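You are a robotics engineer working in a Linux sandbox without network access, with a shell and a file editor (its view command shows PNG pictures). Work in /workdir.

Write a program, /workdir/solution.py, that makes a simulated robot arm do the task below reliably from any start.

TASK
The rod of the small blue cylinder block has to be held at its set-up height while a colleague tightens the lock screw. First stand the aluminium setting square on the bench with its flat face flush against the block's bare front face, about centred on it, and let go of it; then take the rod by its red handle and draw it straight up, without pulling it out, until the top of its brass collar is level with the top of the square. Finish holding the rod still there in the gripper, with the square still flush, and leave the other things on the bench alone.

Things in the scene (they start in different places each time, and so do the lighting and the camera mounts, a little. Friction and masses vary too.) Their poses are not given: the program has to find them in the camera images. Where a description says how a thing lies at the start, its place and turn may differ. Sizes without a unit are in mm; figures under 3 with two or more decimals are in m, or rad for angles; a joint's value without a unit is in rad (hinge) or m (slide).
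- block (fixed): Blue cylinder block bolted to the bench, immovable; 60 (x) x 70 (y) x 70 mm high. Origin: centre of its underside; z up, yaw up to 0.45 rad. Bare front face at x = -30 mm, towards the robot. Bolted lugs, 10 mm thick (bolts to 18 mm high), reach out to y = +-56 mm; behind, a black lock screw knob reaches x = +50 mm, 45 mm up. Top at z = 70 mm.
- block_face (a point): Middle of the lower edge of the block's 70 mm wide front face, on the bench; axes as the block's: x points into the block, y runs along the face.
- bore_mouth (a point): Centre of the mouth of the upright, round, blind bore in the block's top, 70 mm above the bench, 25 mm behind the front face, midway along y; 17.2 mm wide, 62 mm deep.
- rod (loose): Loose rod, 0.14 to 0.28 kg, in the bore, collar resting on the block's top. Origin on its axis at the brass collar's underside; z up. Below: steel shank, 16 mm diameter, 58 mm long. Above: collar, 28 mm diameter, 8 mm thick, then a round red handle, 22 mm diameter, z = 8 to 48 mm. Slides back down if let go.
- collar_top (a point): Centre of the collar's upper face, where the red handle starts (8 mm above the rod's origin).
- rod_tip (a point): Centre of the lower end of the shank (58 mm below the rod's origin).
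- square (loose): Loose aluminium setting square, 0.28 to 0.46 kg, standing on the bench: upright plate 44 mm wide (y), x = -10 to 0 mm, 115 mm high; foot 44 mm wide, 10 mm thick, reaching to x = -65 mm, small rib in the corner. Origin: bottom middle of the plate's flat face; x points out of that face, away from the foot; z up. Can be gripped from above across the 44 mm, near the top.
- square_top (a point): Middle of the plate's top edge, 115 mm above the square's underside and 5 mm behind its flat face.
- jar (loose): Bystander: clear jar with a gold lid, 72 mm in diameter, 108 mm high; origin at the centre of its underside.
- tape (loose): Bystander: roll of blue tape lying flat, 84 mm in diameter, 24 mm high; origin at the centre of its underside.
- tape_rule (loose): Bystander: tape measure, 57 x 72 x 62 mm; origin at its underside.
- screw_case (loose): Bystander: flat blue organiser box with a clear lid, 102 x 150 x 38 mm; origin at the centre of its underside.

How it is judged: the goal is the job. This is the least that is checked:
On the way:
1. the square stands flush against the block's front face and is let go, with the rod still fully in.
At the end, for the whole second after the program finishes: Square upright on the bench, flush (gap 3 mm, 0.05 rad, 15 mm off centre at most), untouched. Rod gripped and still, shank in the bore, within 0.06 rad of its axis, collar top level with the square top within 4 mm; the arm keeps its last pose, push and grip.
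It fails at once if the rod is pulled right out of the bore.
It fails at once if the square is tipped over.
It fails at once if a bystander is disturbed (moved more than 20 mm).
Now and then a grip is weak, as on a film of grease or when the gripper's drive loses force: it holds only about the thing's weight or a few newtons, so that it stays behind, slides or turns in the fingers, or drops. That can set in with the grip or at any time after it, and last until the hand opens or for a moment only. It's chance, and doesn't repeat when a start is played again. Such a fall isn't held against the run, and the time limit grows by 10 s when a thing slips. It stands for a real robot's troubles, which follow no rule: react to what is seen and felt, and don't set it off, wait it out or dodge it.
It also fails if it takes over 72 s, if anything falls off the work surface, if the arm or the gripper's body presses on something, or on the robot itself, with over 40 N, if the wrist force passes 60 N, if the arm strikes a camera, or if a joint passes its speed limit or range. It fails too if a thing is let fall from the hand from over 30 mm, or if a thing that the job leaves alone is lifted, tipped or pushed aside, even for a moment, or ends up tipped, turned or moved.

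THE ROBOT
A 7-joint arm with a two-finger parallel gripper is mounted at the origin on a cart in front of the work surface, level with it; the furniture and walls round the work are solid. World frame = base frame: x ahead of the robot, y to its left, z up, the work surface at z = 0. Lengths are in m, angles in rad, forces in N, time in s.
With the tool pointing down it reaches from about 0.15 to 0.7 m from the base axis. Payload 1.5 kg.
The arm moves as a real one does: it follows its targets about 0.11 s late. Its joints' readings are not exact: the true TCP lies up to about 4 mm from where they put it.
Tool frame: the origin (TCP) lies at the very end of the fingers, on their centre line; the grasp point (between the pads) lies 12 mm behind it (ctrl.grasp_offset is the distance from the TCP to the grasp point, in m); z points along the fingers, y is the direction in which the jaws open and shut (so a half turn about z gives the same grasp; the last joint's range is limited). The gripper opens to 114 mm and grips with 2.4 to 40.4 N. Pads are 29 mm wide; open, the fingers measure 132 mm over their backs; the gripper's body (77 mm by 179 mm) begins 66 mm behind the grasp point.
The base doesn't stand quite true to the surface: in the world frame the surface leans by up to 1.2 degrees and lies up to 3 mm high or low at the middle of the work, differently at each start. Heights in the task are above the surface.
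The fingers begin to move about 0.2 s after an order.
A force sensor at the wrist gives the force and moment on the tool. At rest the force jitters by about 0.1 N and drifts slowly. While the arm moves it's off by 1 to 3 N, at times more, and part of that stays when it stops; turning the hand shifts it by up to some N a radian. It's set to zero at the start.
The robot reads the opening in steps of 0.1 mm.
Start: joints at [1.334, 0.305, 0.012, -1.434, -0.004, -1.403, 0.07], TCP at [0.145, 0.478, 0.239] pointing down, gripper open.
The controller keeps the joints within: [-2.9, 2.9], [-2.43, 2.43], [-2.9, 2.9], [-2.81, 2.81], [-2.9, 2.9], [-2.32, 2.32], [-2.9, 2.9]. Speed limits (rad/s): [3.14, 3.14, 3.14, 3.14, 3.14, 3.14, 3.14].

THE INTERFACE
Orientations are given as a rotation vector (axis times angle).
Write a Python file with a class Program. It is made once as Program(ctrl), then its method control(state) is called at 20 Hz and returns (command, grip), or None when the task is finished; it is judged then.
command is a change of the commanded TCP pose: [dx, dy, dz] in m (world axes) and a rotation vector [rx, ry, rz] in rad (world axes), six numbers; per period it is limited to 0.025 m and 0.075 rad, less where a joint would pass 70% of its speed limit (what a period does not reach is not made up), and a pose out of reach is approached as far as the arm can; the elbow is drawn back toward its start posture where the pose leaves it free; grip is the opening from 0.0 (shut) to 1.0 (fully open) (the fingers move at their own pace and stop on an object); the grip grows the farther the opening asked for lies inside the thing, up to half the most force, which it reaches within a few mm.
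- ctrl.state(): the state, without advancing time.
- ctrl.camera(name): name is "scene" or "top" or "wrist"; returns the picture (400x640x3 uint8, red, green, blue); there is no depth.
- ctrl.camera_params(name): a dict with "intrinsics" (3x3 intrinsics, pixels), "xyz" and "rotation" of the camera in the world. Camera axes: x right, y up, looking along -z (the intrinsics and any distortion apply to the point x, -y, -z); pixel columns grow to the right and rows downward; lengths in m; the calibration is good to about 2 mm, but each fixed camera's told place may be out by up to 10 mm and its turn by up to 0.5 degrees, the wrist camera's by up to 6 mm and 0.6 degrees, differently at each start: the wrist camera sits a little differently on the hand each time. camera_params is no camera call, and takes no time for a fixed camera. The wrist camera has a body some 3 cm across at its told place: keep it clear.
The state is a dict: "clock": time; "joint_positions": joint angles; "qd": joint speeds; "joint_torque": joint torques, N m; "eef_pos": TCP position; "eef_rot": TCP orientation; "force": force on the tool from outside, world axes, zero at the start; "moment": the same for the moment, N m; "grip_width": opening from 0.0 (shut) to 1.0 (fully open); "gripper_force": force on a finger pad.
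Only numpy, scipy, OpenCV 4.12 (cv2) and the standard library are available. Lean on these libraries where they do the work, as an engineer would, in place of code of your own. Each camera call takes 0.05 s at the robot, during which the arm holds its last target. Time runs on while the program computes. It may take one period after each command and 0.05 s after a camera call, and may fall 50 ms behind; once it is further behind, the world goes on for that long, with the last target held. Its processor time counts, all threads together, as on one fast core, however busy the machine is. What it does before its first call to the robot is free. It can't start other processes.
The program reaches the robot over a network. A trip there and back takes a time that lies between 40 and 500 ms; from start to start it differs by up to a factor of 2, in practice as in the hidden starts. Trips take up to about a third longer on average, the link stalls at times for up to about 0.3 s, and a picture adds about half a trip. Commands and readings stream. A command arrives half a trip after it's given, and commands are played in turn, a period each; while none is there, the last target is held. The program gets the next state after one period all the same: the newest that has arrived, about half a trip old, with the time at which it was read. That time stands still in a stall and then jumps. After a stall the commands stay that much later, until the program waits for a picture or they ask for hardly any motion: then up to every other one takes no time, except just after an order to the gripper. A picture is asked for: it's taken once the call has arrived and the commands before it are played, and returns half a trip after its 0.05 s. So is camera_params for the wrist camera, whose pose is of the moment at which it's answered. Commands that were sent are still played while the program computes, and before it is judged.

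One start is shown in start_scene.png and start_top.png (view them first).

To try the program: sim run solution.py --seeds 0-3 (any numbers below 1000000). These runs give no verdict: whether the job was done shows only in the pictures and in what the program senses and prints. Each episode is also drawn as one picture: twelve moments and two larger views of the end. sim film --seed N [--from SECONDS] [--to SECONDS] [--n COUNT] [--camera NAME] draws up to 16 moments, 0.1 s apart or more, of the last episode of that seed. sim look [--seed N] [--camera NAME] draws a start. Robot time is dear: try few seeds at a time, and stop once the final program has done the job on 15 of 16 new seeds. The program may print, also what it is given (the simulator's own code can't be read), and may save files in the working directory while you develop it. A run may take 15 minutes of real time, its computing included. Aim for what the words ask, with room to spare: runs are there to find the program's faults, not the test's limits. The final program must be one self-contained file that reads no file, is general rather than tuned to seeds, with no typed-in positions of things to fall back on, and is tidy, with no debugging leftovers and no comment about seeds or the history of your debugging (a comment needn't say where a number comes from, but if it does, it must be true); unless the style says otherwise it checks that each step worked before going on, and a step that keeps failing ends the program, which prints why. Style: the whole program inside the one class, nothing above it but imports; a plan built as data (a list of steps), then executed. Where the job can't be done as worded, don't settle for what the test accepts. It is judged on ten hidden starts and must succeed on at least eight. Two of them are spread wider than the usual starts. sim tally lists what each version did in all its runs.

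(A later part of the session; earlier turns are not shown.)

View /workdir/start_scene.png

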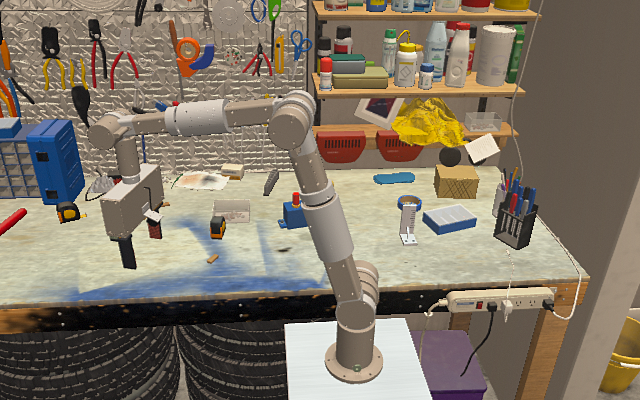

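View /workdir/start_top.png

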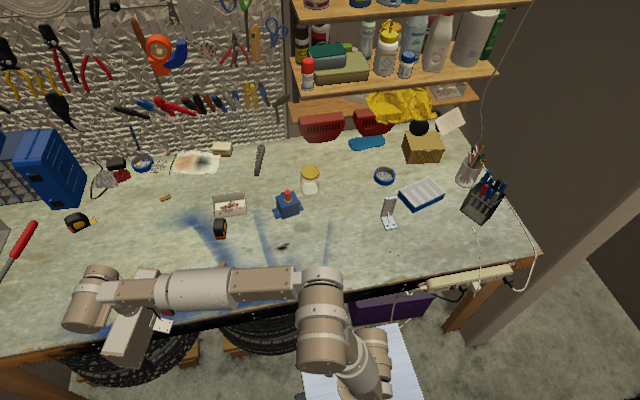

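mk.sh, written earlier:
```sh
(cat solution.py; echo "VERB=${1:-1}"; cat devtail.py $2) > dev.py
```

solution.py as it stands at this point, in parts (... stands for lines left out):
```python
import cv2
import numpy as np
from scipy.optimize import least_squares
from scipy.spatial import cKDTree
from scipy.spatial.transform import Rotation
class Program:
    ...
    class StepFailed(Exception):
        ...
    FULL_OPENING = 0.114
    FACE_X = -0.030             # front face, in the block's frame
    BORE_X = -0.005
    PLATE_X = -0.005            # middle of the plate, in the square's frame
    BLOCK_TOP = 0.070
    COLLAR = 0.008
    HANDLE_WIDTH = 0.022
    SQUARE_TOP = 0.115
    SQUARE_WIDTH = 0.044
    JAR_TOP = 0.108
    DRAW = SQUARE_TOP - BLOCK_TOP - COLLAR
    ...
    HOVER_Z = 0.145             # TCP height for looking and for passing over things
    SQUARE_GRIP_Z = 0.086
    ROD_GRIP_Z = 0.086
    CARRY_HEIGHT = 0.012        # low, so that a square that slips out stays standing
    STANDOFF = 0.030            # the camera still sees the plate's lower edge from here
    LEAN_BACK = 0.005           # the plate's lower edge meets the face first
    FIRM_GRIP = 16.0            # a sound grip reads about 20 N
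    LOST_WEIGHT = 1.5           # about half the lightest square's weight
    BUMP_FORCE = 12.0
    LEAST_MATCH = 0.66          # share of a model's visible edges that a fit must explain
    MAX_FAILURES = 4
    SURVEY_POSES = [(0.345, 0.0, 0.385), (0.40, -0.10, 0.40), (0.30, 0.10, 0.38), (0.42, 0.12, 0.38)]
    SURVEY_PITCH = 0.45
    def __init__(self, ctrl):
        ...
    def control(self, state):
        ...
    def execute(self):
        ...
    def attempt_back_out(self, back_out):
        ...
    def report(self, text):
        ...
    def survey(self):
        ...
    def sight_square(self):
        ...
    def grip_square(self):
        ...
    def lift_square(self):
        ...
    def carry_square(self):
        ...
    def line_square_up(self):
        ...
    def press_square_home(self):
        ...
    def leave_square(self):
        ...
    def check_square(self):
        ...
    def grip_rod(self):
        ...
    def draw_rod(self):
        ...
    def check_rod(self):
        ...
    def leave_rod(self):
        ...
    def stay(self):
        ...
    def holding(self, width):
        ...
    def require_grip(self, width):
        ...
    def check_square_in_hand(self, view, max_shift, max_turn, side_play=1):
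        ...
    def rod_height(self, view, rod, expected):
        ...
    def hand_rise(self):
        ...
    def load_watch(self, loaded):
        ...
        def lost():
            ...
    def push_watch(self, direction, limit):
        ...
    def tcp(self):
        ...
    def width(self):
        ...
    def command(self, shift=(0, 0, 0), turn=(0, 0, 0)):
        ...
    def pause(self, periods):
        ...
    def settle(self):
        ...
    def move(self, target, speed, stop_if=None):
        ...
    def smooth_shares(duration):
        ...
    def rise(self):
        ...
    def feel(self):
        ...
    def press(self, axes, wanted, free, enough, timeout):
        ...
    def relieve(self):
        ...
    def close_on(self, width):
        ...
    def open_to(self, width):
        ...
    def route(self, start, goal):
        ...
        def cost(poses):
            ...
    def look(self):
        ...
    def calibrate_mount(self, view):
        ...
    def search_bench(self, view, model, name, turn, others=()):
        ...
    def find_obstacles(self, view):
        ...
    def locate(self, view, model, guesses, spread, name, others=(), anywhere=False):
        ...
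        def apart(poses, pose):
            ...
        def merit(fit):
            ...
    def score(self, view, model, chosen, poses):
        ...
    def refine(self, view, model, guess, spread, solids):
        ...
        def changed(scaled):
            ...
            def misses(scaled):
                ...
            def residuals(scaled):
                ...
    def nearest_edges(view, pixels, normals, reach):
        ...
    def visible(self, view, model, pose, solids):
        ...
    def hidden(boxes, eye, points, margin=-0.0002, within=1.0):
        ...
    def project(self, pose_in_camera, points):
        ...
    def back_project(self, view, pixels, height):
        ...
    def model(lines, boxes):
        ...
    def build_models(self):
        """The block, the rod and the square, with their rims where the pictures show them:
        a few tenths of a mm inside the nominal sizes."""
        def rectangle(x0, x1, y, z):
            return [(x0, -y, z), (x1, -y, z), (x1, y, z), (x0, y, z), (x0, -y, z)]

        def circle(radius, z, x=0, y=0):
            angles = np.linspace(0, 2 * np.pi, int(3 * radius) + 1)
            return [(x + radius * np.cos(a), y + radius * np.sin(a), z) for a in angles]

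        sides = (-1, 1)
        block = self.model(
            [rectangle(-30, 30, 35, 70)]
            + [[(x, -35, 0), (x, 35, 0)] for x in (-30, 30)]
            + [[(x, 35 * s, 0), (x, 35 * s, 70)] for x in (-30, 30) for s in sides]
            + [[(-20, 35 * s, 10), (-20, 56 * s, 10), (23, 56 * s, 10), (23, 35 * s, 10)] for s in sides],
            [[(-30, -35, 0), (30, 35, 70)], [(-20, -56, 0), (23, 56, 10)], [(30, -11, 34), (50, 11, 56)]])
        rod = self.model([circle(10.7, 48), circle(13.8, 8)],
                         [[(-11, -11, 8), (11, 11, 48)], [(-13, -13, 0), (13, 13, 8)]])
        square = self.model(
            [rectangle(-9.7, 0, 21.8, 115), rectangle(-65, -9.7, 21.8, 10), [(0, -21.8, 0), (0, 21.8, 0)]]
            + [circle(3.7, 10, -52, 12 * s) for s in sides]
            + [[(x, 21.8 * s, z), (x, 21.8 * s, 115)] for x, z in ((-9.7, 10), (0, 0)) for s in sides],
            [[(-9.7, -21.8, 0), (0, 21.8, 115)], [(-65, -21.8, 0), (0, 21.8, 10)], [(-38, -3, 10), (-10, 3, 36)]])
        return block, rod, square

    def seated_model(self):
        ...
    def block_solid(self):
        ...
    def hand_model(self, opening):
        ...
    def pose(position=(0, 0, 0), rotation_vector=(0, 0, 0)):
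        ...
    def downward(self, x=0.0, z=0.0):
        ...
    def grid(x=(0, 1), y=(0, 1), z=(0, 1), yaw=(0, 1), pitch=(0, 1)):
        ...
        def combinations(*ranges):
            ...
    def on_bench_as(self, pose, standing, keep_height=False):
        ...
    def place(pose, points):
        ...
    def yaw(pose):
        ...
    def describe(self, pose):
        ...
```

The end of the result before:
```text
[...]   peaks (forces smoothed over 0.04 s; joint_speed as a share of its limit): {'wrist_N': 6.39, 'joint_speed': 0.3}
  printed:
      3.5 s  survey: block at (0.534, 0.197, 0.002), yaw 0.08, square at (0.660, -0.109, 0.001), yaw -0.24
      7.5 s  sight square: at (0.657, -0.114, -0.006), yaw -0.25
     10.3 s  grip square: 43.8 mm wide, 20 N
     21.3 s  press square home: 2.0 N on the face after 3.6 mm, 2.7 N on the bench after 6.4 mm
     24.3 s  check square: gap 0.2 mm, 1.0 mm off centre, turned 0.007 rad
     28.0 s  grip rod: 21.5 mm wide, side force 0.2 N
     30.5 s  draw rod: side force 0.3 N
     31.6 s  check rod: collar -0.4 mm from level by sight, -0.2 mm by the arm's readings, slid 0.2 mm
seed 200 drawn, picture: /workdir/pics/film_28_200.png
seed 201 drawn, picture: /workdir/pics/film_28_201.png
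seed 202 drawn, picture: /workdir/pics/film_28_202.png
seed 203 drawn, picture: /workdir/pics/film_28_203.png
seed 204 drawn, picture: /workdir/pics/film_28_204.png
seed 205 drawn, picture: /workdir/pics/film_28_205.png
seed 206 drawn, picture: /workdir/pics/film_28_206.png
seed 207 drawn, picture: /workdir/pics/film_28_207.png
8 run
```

```bash
cd /workdir; python3 - <<'E'
exec(open('ed.py').read())
rep('''The block, the rod and the square, with their rims where the pictures show them:
        a few tenths of a mm inside the nominal sizes.''','''The block, the rod and the square. The rod's and the square's rims are drawn where the
        pictures show them, a few tenths of a mm inside the nominal sizes.''')
save()
E
sim run solution.py --seeds 208-215 | grep -E 'seed|peaks|survey|fail|giving|check|press'; sim tally | tail -5
python3 - <<'E'
import cv2,glob,numpy as np
I=[]
for s in range(200,216):
    im=cv2.imread(sorted(glob.glob(f'pics/film_*_{s}.png'))[-1]);t=np.hstack([im[790:1090,230:470],cv2.resize(im[820:970,780:1030],(500,300))[:,:500]]);cv2.putText(t,str(s),(4,18),0,.6,(255,255,255),2);I.append(t)
I+=[0*I[0]]*2
cv2.imwrite('m.png',np.vstack([np.hstack(I[i:i+3]) for i in range(0,18,3)]))
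E
```

View /workdir/m.png

```text
seed 208: ran (31.17 s, 2.32 s of it while the program computed)
  peaks (forces smoothed over 0.04 s; joint_speed as a share of its limit): {'wrist_N': 7.82, 'joint_speed': 0.38}
      3.7 s  survey: block at (0.644, 0.104, -0.001), yaw 0.05, square at (0.625, -0.091, -0.005), yaw 0.41
     18.7 s  press square home: 3.9 N on the face after 3.8 mm, 2.1 N on the bench after 5.9 mm
     21.8 s  check square: gap 0.2 mm, 0.7 mm off centre, turned 0.014 rad
     29.7 s  check rod: collar +1.1 mm from level by sight, +0.1 mm by the arm's readings, slid 0.2 mm
seed 209: ran (33.59 s, 2.52 s of it while the program computed)
  peaks (forces smoothed over 0.04 s; joint_speed as a share of its limit): {'wrist_N': 7.82, 'joint_speed': 0.36}
      3.7 s  survey: block at (0.530, -0.154, 0.001), yaw -0.43, square at (0.583, 0.119, -0.001), yaw 0.29
     19.0 s  press square home: 2.1 N on the face after 4.1 mm, 3.1 N on the bench after 5.2 mm
     22.1 s  check square: gap 0.2 mm, -0.0 mm off centre, turned 0.012 rad
     32.1 s  check rod: collar +1.0 mm from level by sight, -0.6 mm by the arm's readings, slid 0.2 mm
seed 210: ran (33.38 s, 2.29 s of it while the program computed)
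  peaks (forces smoothed over 0.04 s; joint_speed as a share of its limit): {'wrist_N': 4.56, 'joint_speed': 0.23}
      3.7 s  survey: block at (0.531, -0.233, 0.000), yaw 0.12, square at (0.497, 0.181, -0.005), yaw 0.20
     21.2 s  press square home: 1.7 N on the face after 4.5 mm, 3.4 N on the bench after 4.1 mm
     24.3 s  check square: gap 0.1 mm, 0.0 mm off centre, turned 0.007 rad
     31.9 s  check rod: collar +0.9 mm from level by sight, -0.2 mm by the arm's readings, slid 0.3 mm
seed 211: ran (34.03 s, 2.33 s of it while the program computed)
  peaks (forces smoothed over 0.04 s; joint_speed as a share of its limit): {'wrist_N': 6.14, 'joint_speed': 0.28}
      4.1 s  survey: block at (0.595, 0.259, -0.002), yaw 0.13, square at (0.571, 0.022, -0.005), yaw 0.27
     21.1 s  press square home: 3.6 N on the face after 2.4 mm, 2.0 N on the bench after 10.7 mm
     24.2 s  check square: gap 0.5 mm, 1.9 mm off centre, turned 0.007 rad
     32.5 s  check rod: collar +1.9 mm from level by sight, +0.1 mm by the arm's readings, slid 0.2 mm
seed 212: ran (35.19 s, 2.17 s of it while the program computed)
  peaks (forces smoothed over 0.04 s; joint_speed as a share of its limit): {'wrist_N': 4.79, 'joint_speed': 0.25}
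      3.5 s  survey: block at (0.387, -0.295, 0.000), yaw 0.26, square at (0.546, 0.099, -0.007), yaw -0.16
     23.0 s  press square home: 1.9 N on the face after 3.5 mm, 6.7 N on the bench after 5.0 mm
     25.7 s  check square: gap 0.3 mm, -1.4 mm off centre, turned 0.008 rad
     33.8 s  check rod: collar -0.4 mm from level by sight, -0.0 mm by the arm's readings, slid 0.3 mm
seed 213: ran (35.39 s, 2.18 s of it while the program computed)
  peaks (forces smoothed over 0.04 s; joint_speed as a share of its limit): {'wrist_N': 7.8, 'joint_speed': 0.26}
      4.1 s  survey: block at (0.561, -0.035, -0.002), yaw -0.09, square at (0.602, 0.247, -0.005), yaw -0.50
     22.0 s  press square home: 4.3 N on the face after 3.5 mm, 2.4 N on the bench after 6.9 mm
     25.3 s  check square: gap 0.6 mm, 1.4 mm off centre, turned 0.007 rad
     33.9 s  check rod: collar +0.8 mm from level by sight, -0.1 mm by the arm's readings, slid 0.3 mm
seed 214: ran (36.93 s, 2.1 s of it while the program computed)
  peaks (forces smoothed over 0.04 s; joint_speed as a share of its limit): {'wrist_N': 7.7, 'joint_speed': 0.3}
      3.8 s  survey: block at (0.427, 0.184, -0.001), yaw 0.37, square at (0.625, -0.232, -0.003), yaw -0.70
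     24.1 s  press square home: 2.2 N on the face after 4.4 mm, 4.1 N on the bench after 5.8 mm
     27.2 s  check square: gap 0.1 mm, 0.2 mm off centre, turned 0.003 rad
     35.4 s  check rod: collar +1.5 mm from level by sight, +0.1 mm by the arm's readings, slid 0.3 mm
seed 215: ran (35.64 s, 2.36 s of it while the program computed)
  peaks (forces smoothed over 0.04 s; joint_speed as a share of its limit): {'wrist_N': 7.51, 'joint_speed': 0.34}
      3.7 s  survey: block at (0.660, 0.120, -0.007), yaw 0.33, square at (0.595, -0.278, -0.001), yaw -0.13
     22.8 s  press square home: 5.2 N on the face after 3.1 mm, 2.8 N on the bench after 7.7 mm
     25.9 s  check square: gap 0.3 mm, 2.2 mm off centre, turned 0.004 rad
     34.2 s  check rod: collar +1.1 mm from level by sight, -0.2 mm by the arm's readings, slid 0.4 mm
seed 208 drawn, picture: /workdir/pics/film_36_208.png
seed 209 drawn, picture: /workdir/pics/film_36_209.png
seed 210 drawn, picture: /workdir/pics/film_36_210.png
seed 211 drawn, picture: /workdir/pics/film_36_211.png
seed 212 drawn, picture: /workdir/pics/film_36_212.png
seed 213 drawn, picture: /workdir/pics/film_36_213.png
seed 214 drawn, picture: /workdir/pics/film_36_214.png
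seed 215 drawn, picture: /workdir/pics/film_36_215.png
version 6, dev.py: 8 runs, on seeds 100-107; peak wrist force 20 N, highest fall 0 mm, largest shift of a thing to be left alone 0 mm
version 7, dev.py: 2 runs, on seeds 28,104; peak wrist force 9 N, highest fall 0 mm, largest shift of a thing to be left alone 0 mm
version 8, dev.py: 2 runs, on seeds 28,104; peak wrist force 6 N, highest fall 0 mm, largest shift of a thing to be left alone 0 mm
version 9, solution.py: 8 runs, on seeds 200-207; peak wrist force 9 N, highest fall 0 mm, largest shift of a thing to be left alone 0 mm
version 10, solution.py as it stands: 8 runs, on seeds 208-215; peak wrist force 8 N, highest fall 0 mm, largest shift of a thing to be left alone 0 mm
```

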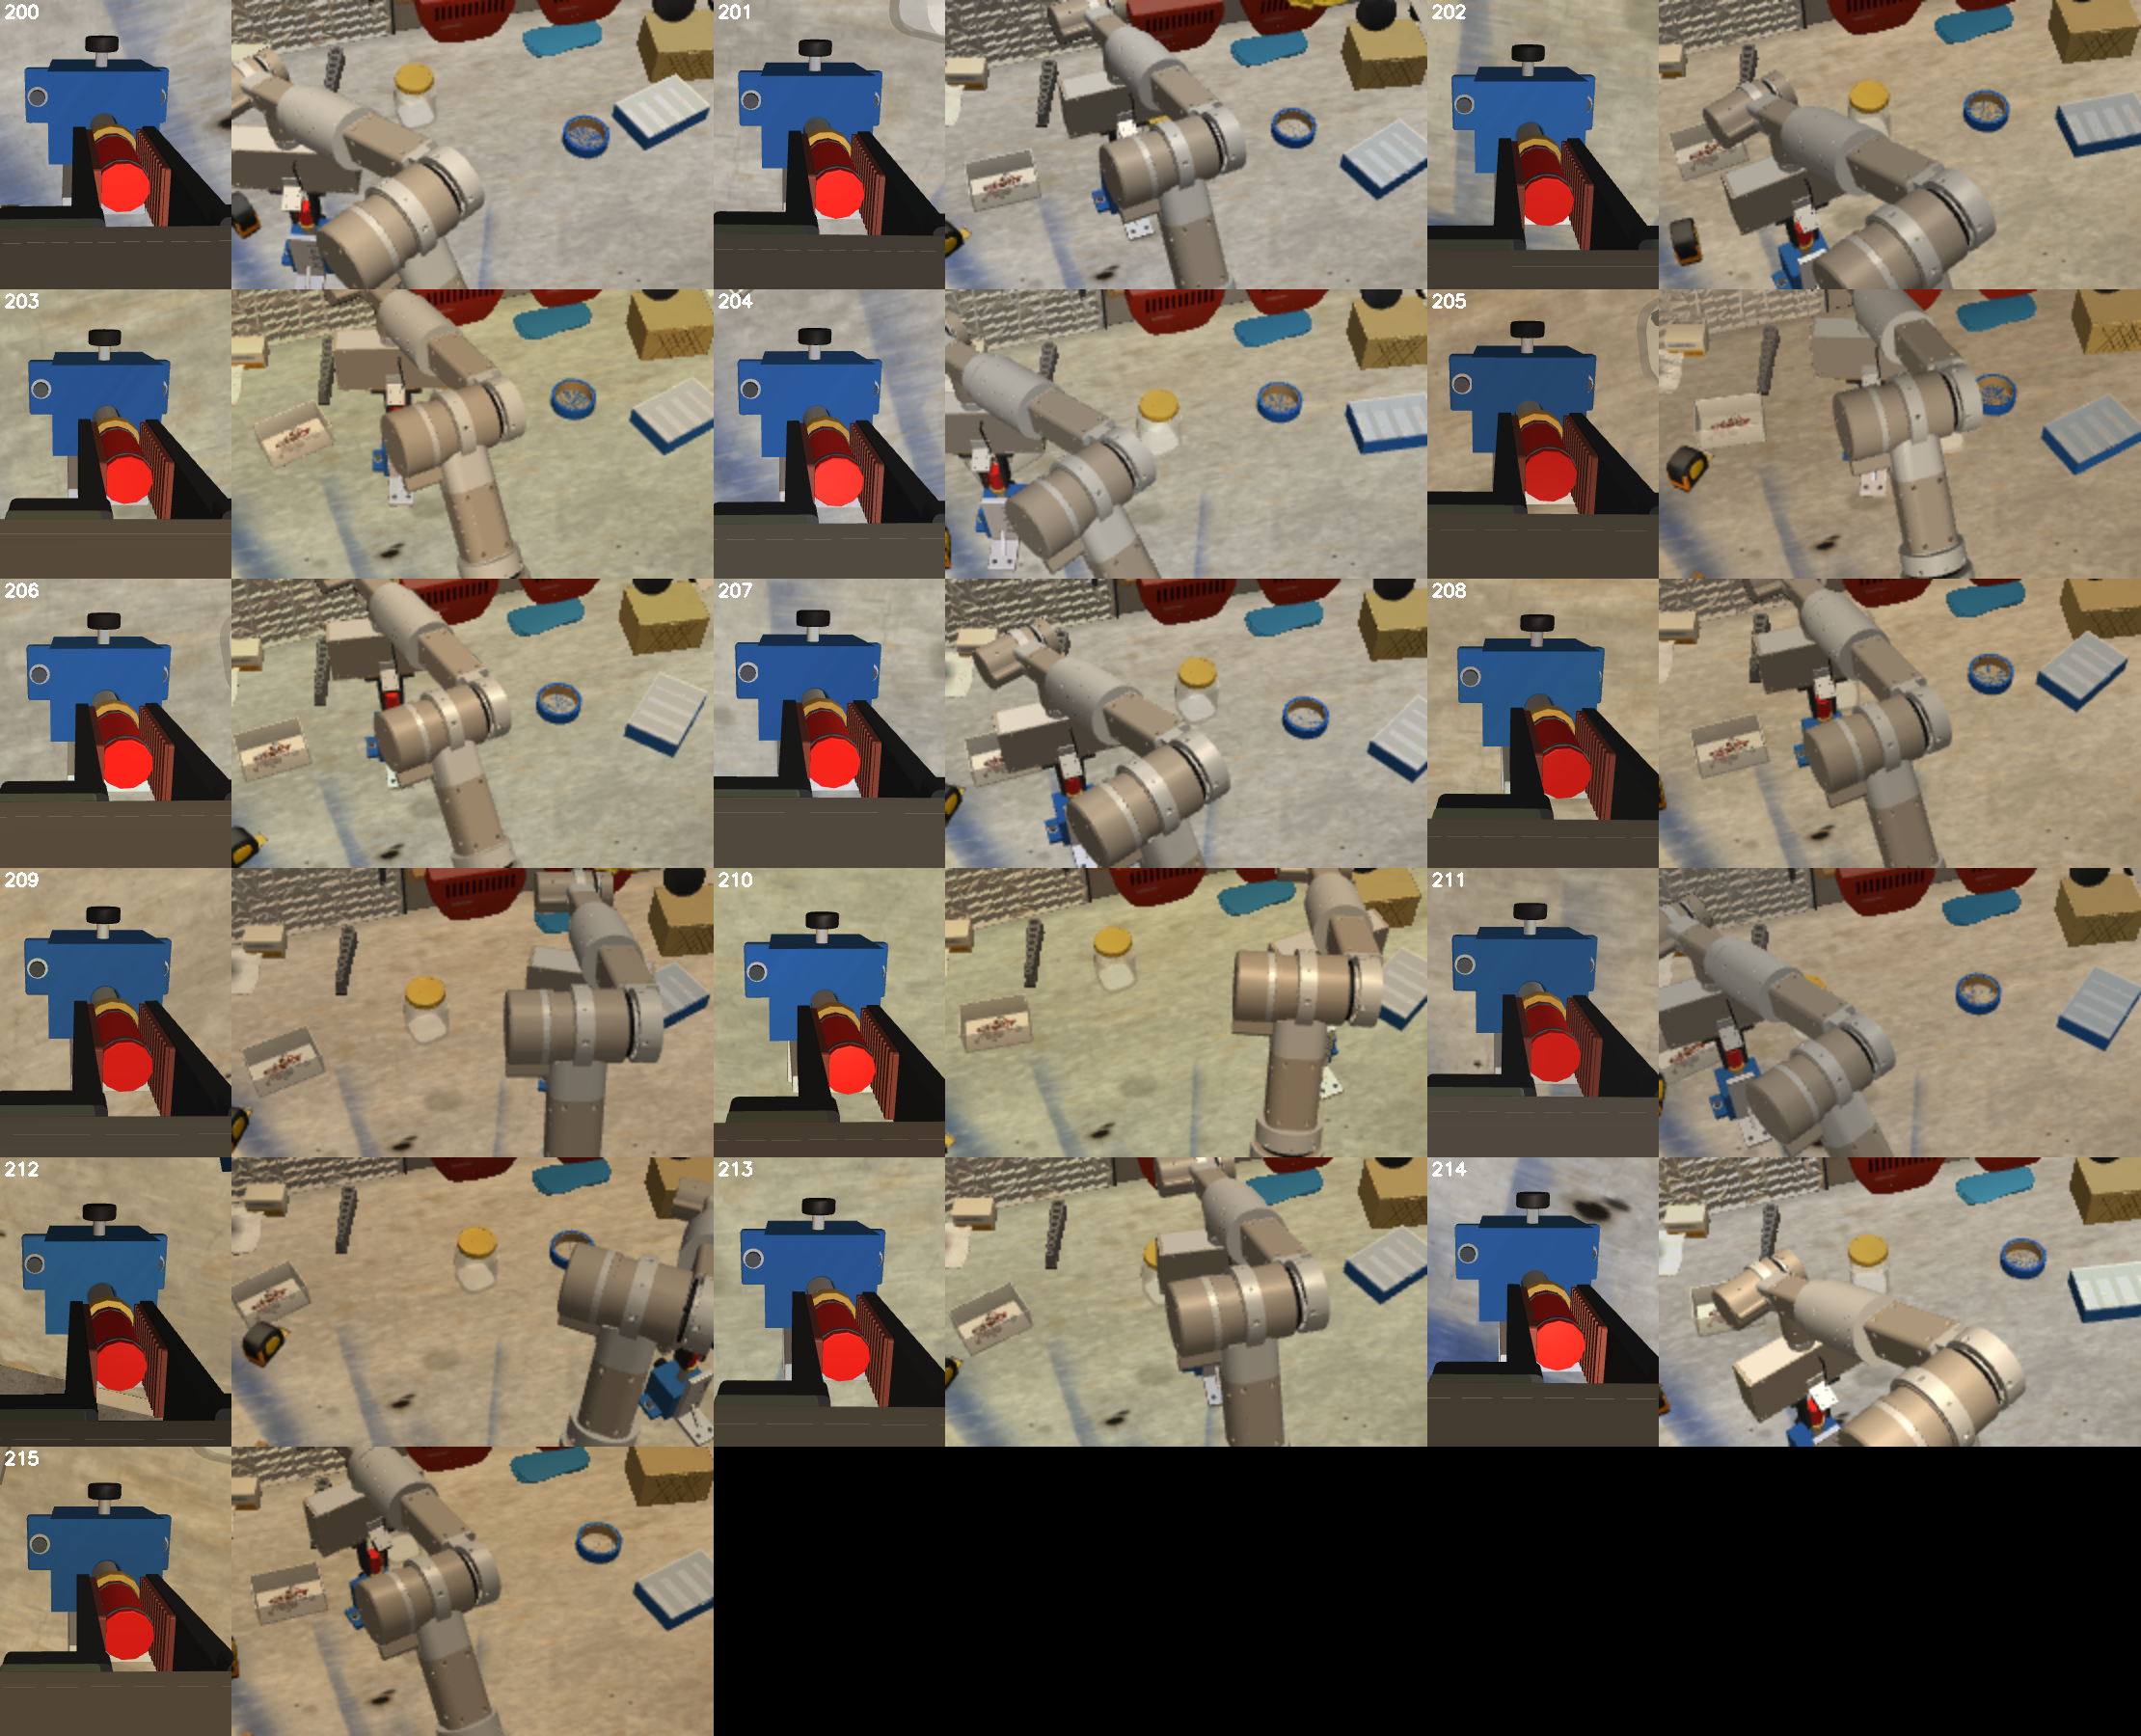

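```bash
cd /workdir; sim tally; mkdir -p dev_files; mv p0.py p1.py t.py t2.py k.py off.py dev.py devtail.py slip.py ed.py mk.sh maps.py show.py replay.py m.png m1.png d looks dev_files/; rm -rf __pycache__; ls; grep -niE 'seed|debug|open\(' solution.py
```

```text
version 1, p0.py: 1 runs, on seeds 0; peak wrist force 0 N, highest fall 0 mm, largest shift of a thing to be left alone 0 mm
version 2, p1.py: 1 runs, on seeds 0; peak wrist force 2 N, highest fall 0 mm, largest shift of a thing to be left alone 0 mm
version 3, dev.py: 1 runs, on seeds 0; peak wrist force 8 N, highest fall 1 mm, largest shift of a thing to be left alone 0 mm
version 4, dev.py: 1 runs, on seeds 0; peak wrist force 5 N, highest fall 0 mm, largest shift of a thing to be left alone 0 mm
version 5, dev.py: 4 runs, on seeds 20,29,36,56; peak wrist force 9 N, highest fall 0 mm, largest shift of a thing to be left alone 0 mm
version 6, dev.py: 8 runs, on seeds 100-107; peak wrist force 20 N, highest fall 0 mm, largest shift of a thing to be left alone 0 mm
version 7, dev.py: 2 runs, on seeds 28,104; peak wrist force 9 N, highest fall 0 mm, largest shift of a thing to be left alone 0 mm
version 8, dev.py: 2 runs, on seeds 28,104; peak wrist force 6 N, highest fall 0 mm, largest shift of a thing to be left alone 0 mm
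version 9, solution.py: 8 runs, on seeds 200-207; peak wrist force 9 N, highest fall 0 mm, largest shift of a thing to be left alone 0 mm
version 10, solution.py as it stands: 8 runs, on seeds 208-215; peak wrist force 8 N, highest fall 0 mm, largest shift of a thing to be left alone 0 mm
dev_files
pics
solution.py
start_scene.png
start_top.png
```

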